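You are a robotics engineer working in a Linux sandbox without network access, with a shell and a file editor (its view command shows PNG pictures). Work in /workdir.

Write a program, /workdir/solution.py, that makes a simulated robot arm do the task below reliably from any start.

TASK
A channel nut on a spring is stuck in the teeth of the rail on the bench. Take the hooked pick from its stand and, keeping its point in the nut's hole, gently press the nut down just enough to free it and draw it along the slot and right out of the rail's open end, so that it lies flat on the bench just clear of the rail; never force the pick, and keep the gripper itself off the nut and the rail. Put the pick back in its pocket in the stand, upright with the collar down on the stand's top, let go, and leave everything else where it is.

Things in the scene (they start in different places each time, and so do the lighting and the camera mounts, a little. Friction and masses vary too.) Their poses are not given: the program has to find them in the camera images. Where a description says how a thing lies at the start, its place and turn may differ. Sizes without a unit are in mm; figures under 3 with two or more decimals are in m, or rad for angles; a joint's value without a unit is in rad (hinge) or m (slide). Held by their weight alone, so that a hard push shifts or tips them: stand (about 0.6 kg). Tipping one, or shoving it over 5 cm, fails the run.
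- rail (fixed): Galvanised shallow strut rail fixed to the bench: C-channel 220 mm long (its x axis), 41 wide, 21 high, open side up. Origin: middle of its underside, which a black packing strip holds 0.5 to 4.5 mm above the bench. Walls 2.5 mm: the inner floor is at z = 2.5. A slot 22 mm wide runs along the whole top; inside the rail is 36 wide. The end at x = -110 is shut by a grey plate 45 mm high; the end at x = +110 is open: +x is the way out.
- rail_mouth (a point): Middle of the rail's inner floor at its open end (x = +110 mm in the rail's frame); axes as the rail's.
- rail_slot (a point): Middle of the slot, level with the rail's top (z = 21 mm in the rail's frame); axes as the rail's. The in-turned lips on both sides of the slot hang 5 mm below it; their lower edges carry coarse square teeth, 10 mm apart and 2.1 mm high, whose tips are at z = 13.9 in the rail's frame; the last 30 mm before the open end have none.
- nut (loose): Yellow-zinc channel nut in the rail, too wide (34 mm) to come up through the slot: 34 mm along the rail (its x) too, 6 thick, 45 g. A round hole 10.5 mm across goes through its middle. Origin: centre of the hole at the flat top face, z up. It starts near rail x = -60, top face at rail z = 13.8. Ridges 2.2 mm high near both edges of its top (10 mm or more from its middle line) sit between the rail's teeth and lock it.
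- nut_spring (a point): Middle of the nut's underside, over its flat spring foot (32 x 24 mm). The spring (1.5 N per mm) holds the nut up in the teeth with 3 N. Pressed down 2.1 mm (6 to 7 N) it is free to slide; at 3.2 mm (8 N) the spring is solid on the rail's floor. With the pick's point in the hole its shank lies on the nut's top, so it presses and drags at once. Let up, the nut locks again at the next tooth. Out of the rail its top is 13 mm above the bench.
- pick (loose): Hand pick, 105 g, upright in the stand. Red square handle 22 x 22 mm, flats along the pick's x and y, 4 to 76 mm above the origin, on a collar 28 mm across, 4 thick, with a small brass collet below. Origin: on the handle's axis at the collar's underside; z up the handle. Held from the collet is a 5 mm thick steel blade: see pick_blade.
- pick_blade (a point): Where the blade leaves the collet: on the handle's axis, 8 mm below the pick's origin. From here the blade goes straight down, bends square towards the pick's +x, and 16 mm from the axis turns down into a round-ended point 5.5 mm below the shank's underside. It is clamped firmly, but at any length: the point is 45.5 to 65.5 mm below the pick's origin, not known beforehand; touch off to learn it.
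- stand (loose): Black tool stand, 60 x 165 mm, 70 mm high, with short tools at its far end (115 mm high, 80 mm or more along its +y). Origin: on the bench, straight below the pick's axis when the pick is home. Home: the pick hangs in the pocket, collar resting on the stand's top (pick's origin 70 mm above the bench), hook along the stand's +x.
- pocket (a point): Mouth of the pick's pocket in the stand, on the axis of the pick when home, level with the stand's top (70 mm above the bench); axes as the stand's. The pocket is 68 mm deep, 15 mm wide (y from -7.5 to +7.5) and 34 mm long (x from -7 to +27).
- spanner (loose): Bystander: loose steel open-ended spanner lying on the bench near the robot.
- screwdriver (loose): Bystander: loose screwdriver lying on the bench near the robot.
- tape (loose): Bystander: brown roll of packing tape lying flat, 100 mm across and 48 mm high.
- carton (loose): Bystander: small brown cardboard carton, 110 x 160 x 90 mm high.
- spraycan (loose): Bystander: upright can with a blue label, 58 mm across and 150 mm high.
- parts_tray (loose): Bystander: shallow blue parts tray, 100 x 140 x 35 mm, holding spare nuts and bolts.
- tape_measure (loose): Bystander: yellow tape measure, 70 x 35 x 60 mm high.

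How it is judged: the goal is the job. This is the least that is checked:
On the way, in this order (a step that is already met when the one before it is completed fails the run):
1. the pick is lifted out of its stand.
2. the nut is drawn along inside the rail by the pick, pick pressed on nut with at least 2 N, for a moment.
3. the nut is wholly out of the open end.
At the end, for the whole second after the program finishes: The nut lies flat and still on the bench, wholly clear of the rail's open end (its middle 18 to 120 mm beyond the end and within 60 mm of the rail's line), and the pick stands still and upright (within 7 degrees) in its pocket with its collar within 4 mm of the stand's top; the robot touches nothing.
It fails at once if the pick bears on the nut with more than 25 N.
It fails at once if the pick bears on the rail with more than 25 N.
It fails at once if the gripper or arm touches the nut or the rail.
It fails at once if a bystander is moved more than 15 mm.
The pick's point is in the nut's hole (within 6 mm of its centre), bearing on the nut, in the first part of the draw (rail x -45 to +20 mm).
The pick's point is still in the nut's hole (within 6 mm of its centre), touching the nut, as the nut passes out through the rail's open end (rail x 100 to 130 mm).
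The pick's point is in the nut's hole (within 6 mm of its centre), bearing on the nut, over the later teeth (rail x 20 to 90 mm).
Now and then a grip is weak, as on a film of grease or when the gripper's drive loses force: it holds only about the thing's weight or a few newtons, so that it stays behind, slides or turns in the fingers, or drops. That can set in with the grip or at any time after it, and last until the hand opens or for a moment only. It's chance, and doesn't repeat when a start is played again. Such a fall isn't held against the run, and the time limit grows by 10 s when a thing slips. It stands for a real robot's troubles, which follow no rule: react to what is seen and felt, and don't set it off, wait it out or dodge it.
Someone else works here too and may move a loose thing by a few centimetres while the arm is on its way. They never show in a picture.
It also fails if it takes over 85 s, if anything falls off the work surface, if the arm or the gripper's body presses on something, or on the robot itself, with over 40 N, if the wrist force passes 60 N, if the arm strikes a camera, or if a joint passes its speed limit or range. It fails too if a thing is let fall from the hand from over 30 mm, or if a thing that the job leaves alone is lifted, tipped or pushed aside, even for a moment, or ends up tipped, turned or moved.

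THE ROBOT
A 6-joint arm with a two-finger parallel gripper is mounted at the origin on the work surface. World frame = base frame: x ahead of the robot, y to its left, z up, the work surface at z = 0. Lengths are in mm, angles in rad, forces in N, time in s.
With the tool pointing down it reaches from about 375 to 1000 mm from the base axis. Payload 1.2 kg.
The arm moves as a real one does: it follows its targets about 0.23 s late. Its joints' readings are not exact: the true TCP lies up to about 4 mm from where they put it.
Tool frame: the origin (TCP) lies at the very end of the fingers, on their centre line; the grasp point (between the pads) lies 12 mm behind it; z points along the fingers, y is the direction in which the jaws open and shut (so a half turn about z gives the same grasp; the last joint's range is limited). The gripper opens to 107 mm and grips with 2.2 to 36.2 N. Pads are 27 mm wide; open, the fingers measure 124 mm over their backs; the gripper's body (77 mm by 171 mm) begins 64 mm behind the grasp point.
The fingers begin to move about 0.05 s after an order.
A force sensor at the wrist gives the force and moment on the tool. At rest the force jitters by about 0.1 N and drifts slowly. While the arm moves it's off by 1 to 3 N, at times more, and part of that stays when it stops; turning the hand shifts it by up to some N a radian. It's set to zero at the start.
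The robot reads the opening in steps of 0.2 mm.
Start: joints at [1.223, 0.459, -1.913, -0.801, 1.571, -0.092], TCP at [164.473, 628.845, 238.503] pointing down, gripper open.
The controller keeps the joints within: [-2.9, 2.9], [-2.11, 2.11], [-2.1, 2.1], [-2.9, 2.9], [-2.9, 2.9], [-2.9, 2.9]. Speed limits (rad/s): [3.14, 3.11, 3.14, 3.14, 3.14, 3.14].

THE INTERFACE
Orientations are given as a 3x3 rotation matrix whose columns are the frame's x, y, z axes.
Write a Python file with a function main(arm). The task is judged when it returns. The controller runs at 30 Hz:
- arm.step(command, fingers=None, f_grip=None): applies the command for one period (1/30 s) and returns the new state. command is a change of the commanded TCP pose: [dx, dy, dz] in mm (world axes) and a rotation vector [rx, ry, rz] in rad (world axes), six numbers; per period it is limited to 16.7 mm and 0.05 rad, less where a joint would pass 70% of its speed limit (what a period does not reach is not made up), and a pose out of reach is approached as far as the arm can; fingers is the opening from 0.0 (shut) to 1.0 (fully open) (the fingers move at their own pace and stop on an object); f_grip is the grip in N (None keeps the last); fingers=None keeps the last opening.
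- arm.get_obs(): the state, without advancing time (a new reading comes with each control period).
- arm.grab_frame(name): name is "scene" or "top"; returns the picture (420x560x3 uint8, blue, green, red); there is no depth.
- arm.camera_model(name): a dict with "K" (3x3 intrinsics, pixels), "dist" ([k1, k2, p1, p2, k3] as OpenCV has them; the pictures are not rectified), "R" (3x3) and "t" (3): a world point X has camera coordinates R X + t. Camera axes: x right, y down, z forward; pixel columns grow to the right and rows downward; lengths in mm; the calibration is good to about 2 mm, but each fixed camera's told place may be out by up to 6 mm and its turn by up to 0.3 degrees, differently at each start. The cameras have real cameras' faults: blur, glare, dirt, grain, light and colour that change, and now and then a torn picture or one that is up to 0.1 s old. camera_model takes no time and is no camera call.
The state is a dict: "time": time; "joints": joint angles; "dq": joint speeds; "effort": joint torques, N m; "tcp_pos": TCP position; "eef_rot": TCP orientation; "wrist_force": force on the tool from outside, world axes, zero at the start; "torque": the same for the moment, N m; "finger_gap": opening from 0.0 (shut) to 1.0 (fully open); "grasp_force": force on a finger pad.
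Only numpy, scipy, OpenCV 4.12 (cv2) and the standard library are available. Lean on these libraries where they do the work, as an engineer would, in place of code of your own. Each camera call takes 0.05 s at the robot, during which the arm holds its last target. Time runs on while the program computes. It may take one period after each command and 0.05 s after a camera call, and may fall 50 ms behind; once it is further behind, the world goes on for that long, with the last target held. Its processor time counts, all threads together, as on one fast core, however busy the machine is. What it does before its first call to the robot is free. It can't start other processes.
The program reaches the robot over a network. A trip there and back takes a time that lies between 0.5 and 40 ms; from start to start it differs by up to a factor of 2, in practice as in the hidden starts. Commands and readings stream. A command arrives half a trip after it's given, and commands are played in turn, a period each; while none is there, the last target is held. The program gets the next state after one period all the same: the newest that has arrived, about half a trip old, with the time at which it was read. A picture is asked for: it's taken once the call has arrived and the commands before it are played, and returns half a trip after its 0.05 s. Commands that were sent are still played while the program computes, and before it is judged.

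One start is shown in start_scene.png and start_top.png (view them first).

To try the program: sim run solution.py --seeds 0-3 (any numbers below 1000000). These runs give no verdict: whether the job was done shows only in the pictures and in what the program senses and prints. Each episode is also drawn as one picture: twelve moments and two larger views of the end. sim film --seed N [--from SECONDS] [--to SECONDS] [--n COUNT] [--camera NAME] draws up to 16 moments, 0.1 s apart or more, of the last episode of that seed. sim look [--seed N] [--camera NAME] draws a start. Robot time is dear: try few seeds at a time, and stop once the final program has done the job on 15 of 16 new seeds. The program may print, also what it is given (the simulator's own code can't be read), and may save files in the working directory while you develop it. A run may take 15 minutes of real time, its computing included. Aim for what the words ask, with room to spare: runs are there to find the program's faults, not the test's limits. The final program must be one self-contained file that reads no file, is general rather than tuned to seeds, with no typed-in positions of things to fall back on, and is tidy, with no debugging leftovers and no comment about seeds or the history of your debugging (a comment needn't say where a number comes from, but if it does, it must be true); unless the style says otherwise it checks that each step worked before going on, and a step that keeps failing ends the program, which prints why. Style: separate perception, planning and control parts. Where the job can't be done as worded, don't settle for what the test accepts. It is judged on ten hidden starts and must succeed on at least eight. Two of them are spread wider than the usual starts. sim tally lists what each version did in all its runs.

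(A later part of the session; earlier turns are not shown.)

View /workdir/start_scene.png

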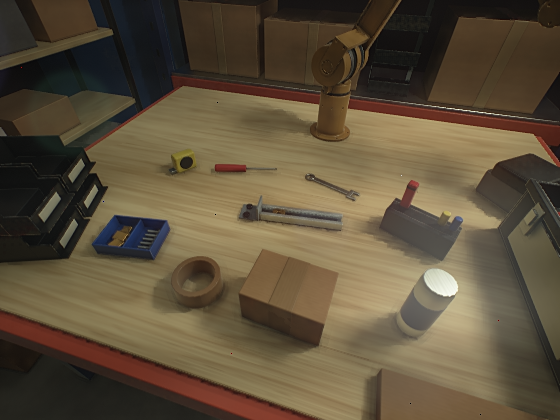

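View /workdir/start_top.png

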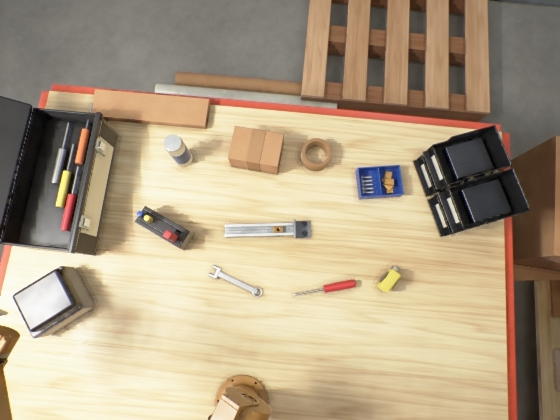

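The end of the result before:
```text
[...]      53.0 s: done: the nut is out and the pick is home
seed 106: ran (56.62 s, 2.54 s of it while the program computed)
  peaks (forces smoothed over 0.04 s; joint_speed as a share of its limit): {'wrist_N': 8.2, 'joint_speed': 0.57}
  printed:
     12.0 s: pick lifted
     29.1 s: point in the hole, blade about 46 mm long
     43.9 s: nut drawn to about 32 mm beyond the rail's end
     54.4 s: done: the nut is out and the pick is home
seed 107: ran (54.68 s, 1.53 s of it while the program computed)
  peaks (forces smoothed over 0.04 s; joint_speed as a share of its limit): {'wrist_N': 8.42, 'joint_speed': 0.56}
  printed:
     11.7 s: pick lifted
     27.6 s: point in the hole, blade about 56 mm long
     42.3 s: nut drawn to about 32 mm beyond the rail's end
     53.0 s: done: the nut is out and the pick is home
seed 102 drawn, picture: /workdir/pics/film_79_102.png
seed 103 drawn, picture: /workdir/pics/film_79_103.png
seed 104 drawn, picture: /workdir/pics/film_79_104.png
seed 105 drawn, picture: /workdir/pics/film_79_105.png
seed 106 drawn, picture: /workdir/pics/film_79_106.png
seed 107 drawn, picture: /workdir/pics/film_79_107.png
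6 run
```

```bash
cd /workdir; sim run solution.py --seeds 108-115 | tee acc2.log; python3 - <<'E'
import cv2,glob,numpy as np
T=[]
for s in range(100,116):
    im=cv2.imread(sorted(glob.glob(f'pics/film_*_{s}.png'))[-1])[675:,600:]
    T.append(cv2.putText(cv2.resize(im[150:320,230:580],None,fx=1.8,fy=1.8,interpolation=cv2.INTER_CUBIC),str(s),(4,22),0,.7,(255,255,255),2))
T+=[T[0]*0]*2;cv2.imwrite('z.png',np.vstack([np.hstack(T[i:i+3]) for i in range(0,18,3)]))
E
```

View /workdir/z.png

```text
seed 108: ran (56.15 s, 2.46 s of it while the program computed)
  peaks (forces smoothed over 0.04 s; joint_speed as a share of its limit): {'wrist_N': 7.64, 'joint_speed': 0.57}
  printed:
     10.9 s: the grip is weak; gripping afresh
     13.3 s: pick lifted
     29.4 s: point in the hole, blade about 54 mm long
     44.1 s: nut drawn to about 32 mm beyond the rail's end
     54.6 s: done: the nut is out and the pick is home
seed 109: ran (55.23 s, 2.25 s of it while the program computed)
  peaks (forces smoothed over 0.04 s; joint_speed as a share of its limit): {'wrist_N': 8.27, 'joint_speed': 0.57}
  printed:
     10.8 s: the grip is weak; gripping afresh
     12.9 s: pick lifted
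     28.3 s: point in the hole, blade about 59 mm long
     43.0 s: nut drawn to about 32 mm beyond the rail's end
     53.4 s: done: the nut is out and the pick is home
seed 110: ran (58.24 s, 2.42 s of it while the program computed)
  peaks (forces smoothed over 0.04 s; joint_speed as a share of its limit): {'wrist_N': 7.87, 'joint_speed': 0.56}
  printed:
     12.0 s: pick lifted
     18.6 s: the grip is weak; gripping afresh
     28.7 s: point in the hole, blade about 66 mm long
     43.5 s: nut drawn to about 32 mm beyond the rail's end
     56.5 s: done: the nut is out and the pick is home
seed 111: ran (52.61 s, 0.83 s of it while the program computed)
  peaks (forces smoothed over 0.04 s; joint_speed as a share of its limit): {'wrist_N': 8.62, 'joint_speed': 0.56}
  printed:
     11.0 s: pick lifted
     26.0 s: point in the hole, blade about 63 mm long
     40.8 s: nut drawn to about 32 mm beyond the rail's end
     51.1 s: done: the nut is out and the pick is home
seed 112: ran (53.13 s, 1.18 s of it while the program computed)
  peaks (forces smoothed over 0.04 s; joint_speed as a share of its limit): {'wrist_N': 7.68, 'joint_speed': 0.56}
  printed:
     10.9 s: pick lifted
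     26.9 s: point in the hole, blade about 50 mm long
     41.9 s: nut drawn to about 32 mm beyond the rail's end
     51.6 s: done: the nut is out and the pick is home
seed 113: ran (55.31 s, 2.1 s of it while the program computed)
  peaks (forces smoothed over 0.04 s; joint_speed as a share of its limit): {'wrist_N': 8.26, 'joint_speed': 0.56}
  printed:
     11.8 s: pick lifted
     28.5 s: point in the hole, blade about 48 mm long
     43.1 s: nut drawn to about 32 mm beyond the rail's end
     53.4 s: done: the nut is out and the pick is home
seed 114: ran (61.06 s, 2.64 s of it while the program computed)
  peaks (forces smoothed over 0.04 s; joint_speed as a share of its limit): {'wrist_N': 7.26, 'joint_speed': 0.54}
  printed:
     11.7 s: pick lifted
     30.3 s: point in the hole, blade about 63 mm long
     45.1 s: nut drawn to about 32 mm beyond the rail's end
     58.8 s: done: the nut is out and the pick is home
seed 115: ran (54.55 s, 1.5 s of it while the program computed)
  peaks (forces smoothed over 0.04 s; joint_speed as a share of its limit): {'wrist_N': 10.55, 'joint_speed': 0.57}
  printed:
     11.2 s: pick lifted
     27.6 s: point in the hole, blade about 51 mm long
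     42.4 s: nut drawn to about 32 mm beyond the rail's end
     53.0 s: done: the nut is out and the pick is home
seed 108 drawn, picture: /workdir/pics/film_87_108.png
seed 109 drawn, picture: /workdir/pics/film_87_109.png
seed 110 drawn, picture: /workdir/pics/film_87_110.png
seed 111 drawn, picture: /workdir/pics/film_87_111.png
seed 112 drawn, picture: /workdir/pics/film_87_112.png
seed 113 drawn, picture: /workdir/pics/film_87_113.png
seed 114 drawn, picture: /workdir/pics/film_87_114.png
seed 115 drawn, picture: /workdir/pics/film_87_115.png
8 run
```

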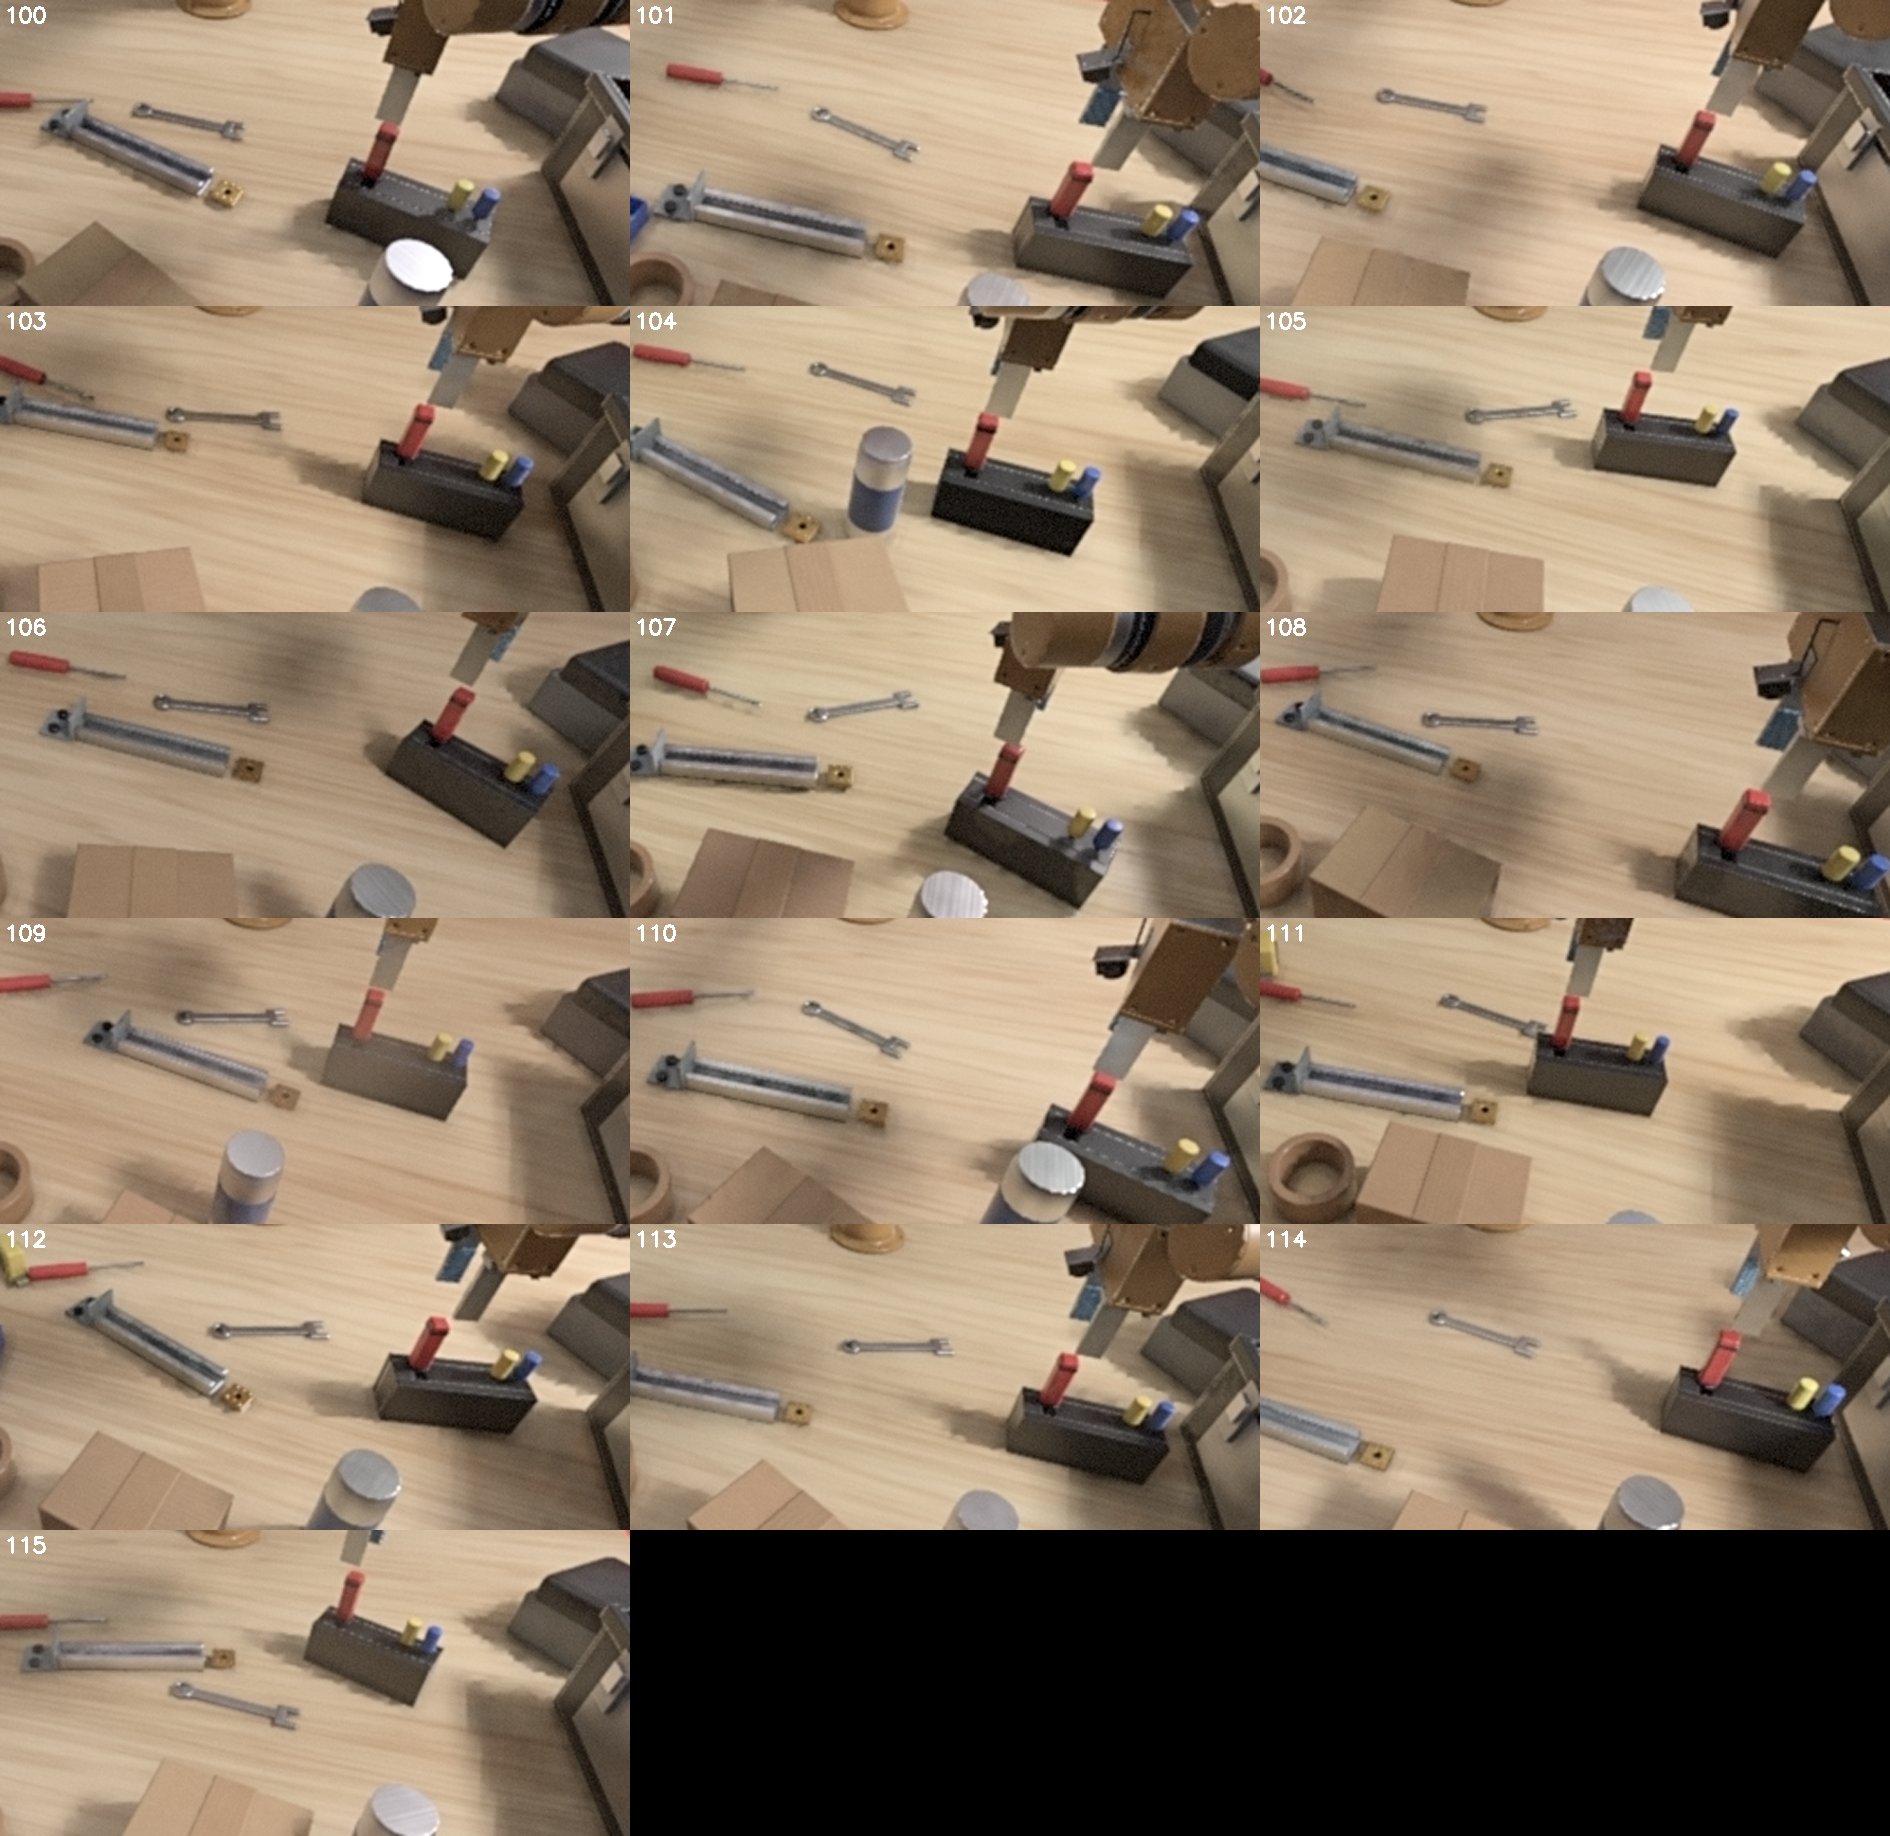

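```bash
cd /workdir; sim film --seed 104 --from 41 --to 44.8 --n 16 --camera scene; python3 - <<'E'
import cv2,glob,numpy as np
T=[]
for s in range(100,116):
    im=cv2.imread(sorted(glob.glob(f'pics/film_*_{s}.png'))[-1]);a,b=im[:225,:300],im[450:675,900:]
    T.append(cv2.putText(cv2.resize(cv2.convertScaleAbs(cv2.absdiff(a,b),alpha=4),None,fx=1.5,fy=1.5),str(s),(4,330),0,.7,(255,255,255),2))
cv2.imwrite('z.png',np.vstack([np.hstack(T[i:i+4]) for i in range(0,16,4)]))
E
cp $(ls -t pics/part_*104.png | head -1) p.png
```

View /workdir/p.png

View /workdir/z.png

```text
picture: /workdir/pics/part_1_104.png
```

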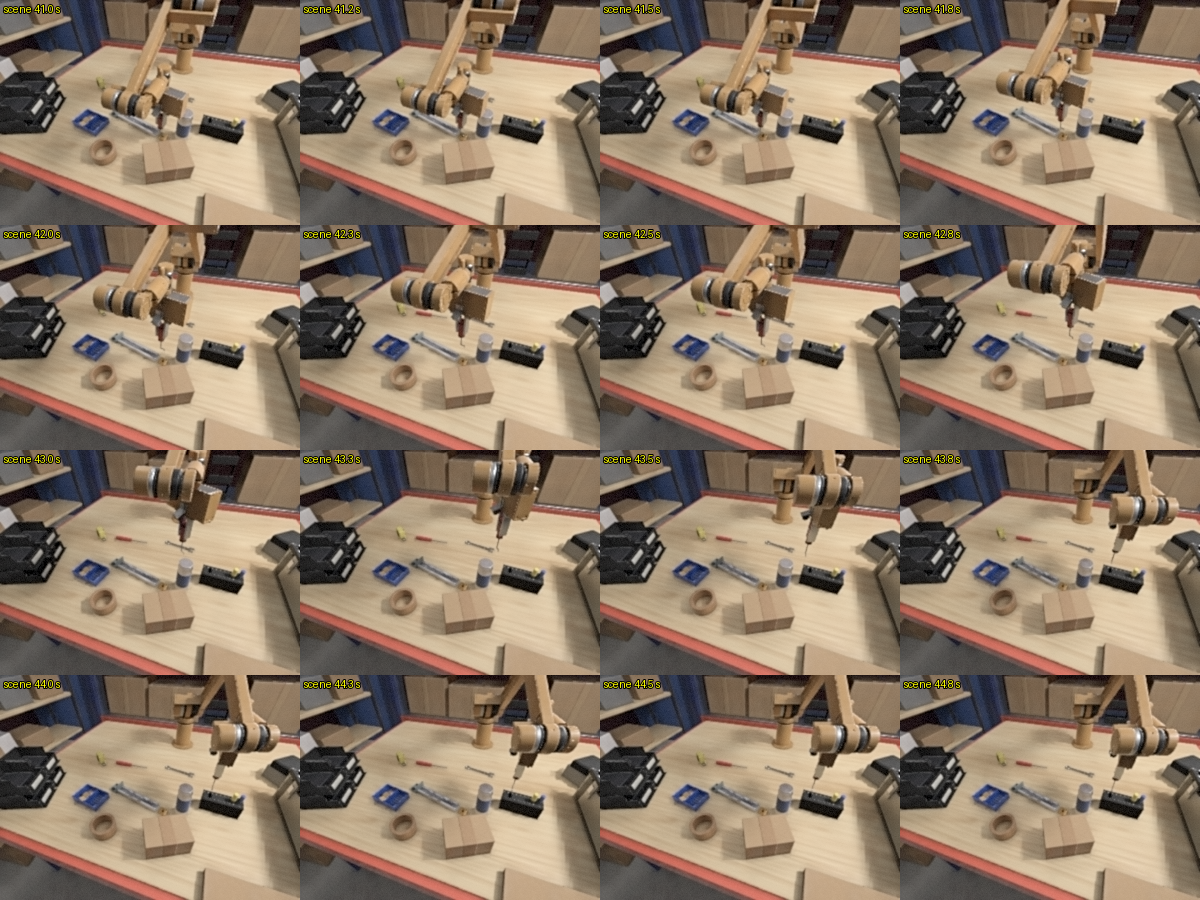

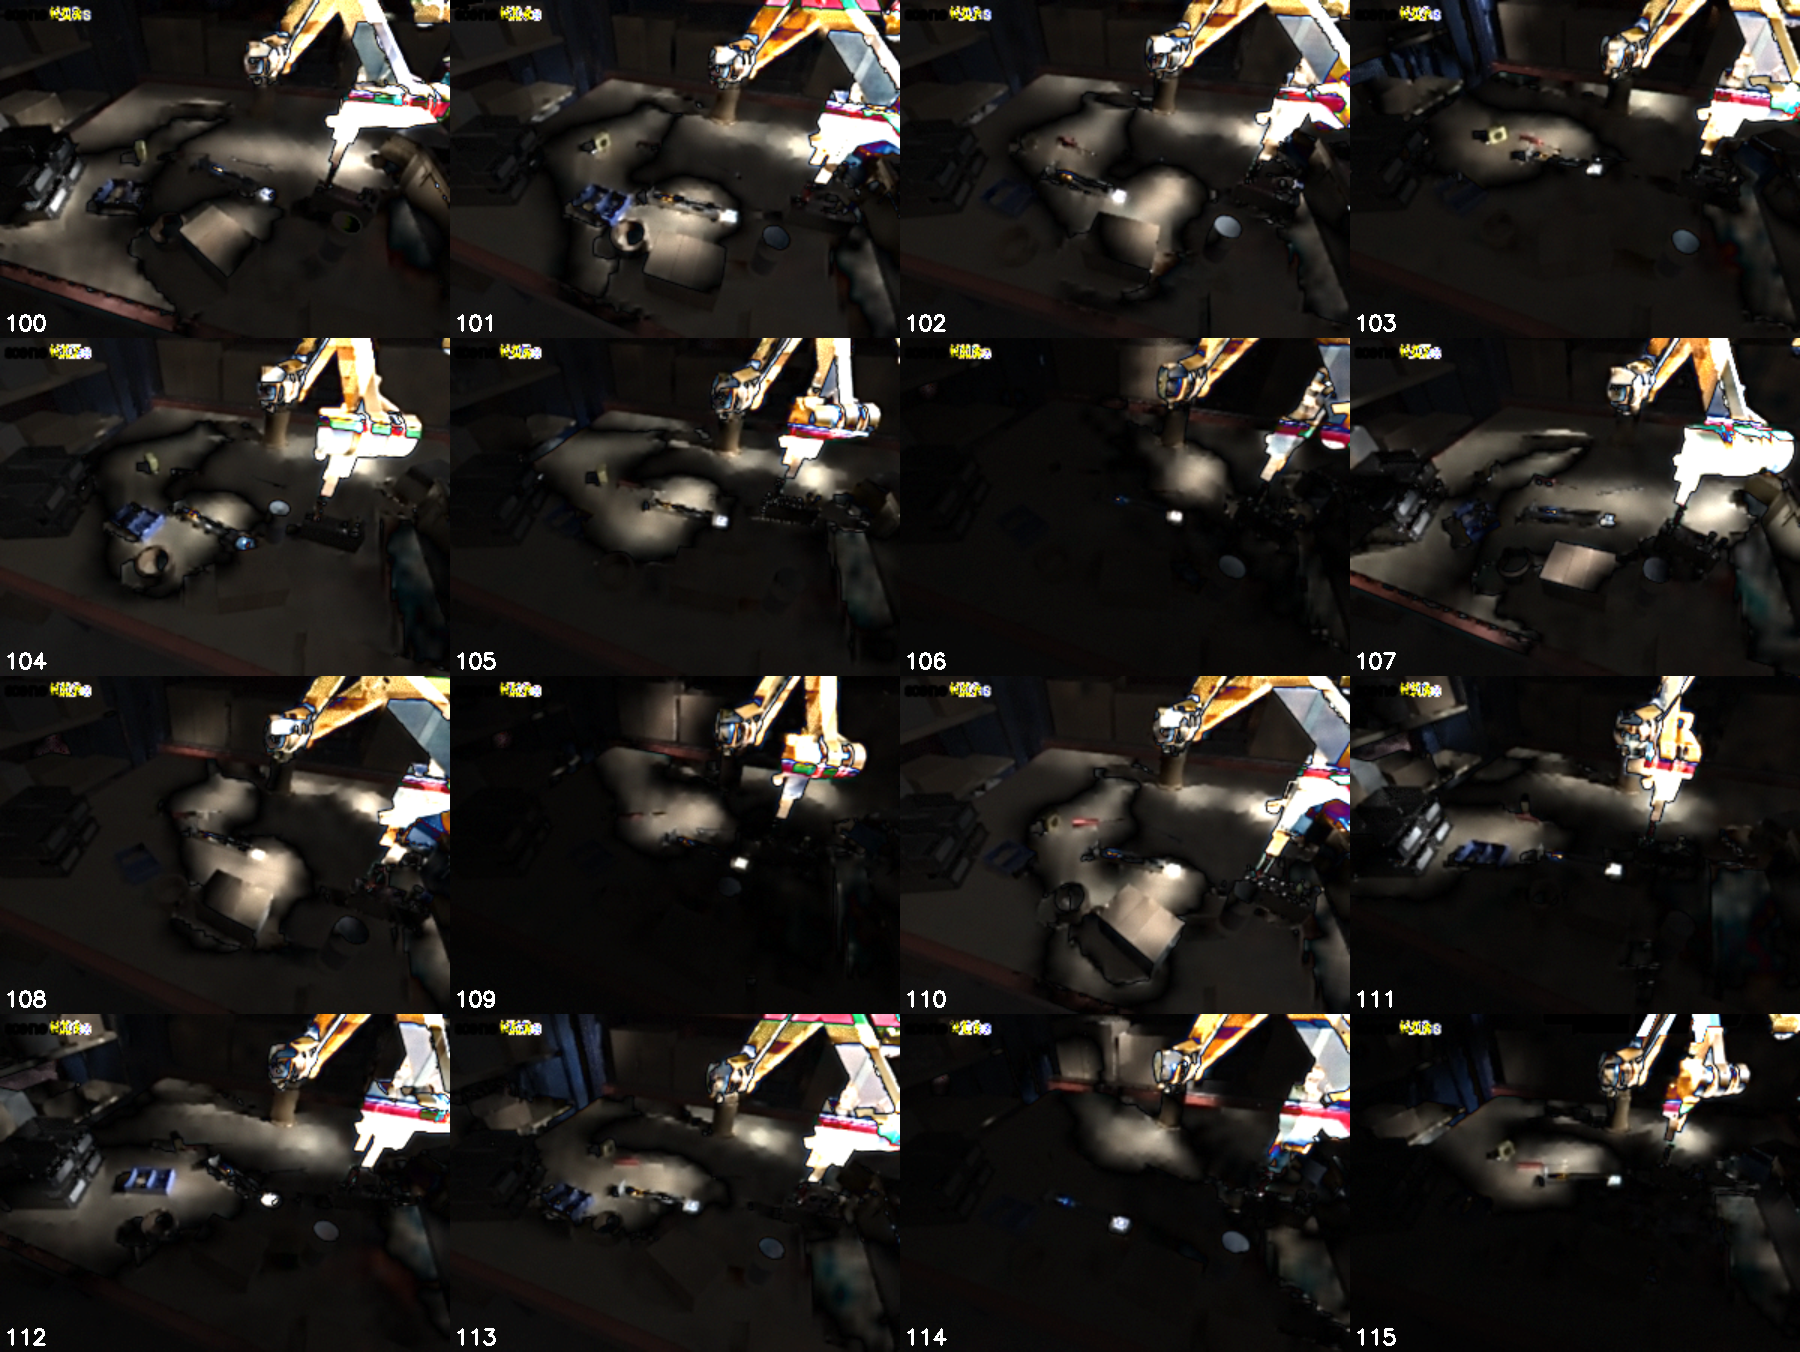

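```bash
cd /workdir; cmp solution.py backup/sol_c.py && echo same; sim tally; grep -niE 'seed|pickle|open\(|debug' solution.py; wc -l solution.py
```

```text
same
versions 1-6: 20 runs
version 7, dev.py: 6 runs, on seeds 20-25; peak wrist force 9 N, highest fall 0 mm, largest shift of a thing to be left alone 0 mm
version 8, cap.py: 30 runs, on seeds 30-59; peak wrist force 0 N, highest fall 0 mm, largest shift of a thing to be left alone 0 mm
version 9, dev.py: 4 runs, on seeds 22,31,35,49; peak wrist force 0 N, highest fall 0 mm, largest shift of a thing to be left alone 0 mm
version 10, dev.py: 4 runs, on seeds 22,31,35,49; peak wrist force 9 N, highest fall 0 mm, largest shift of a thing to be left alone 0 mm
version 11, dev.py: 1 runs, on seeds 2; peak wrist force 8 N, highest fall 0 mm, largest shift of a thing to be left alone 0 mm
version 12, dev.py: 1 runs, on seeds 3; peak wrist force 9 N, highest fall 0 mm, largest shift of a thing to be left alone 0 mm
version 13, dev.py: 1 runs, on seeds 4; peak wrist force 8 N, highest fall 0 mm, largest shift of a thing to be left alone 0 mm
version 14, dev.py: 1 runs, on seeds 2; peak wrist force 0 N, highest fall 0 mm, largest shift of a thing to be left alone 0 mm
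version 15, dev.py: 1 runs, on seeds 4; peak wrist force 0 N, highest fall 0 mm, largest shift of a thing to be left alone 0 mm
version 16, dev.py: 1 runs, on seeds 2; peak wrist force 8 N, highest fall 0 mm, largest shift of a thing to be left alone 0 mm
version 17, dev.py: 1 runs, on seeds 4; peak wrist force 8 N, highest fall 0 mm, largest shift of a thing to be left alone 0 mm
version 18, solution.py as it stands: 16 runs, on seeds 100-115; peak wrist force 11 N, highest fall 4 mm, largest shift of a thing to be left alone 0 mm
1168 solution.py
```

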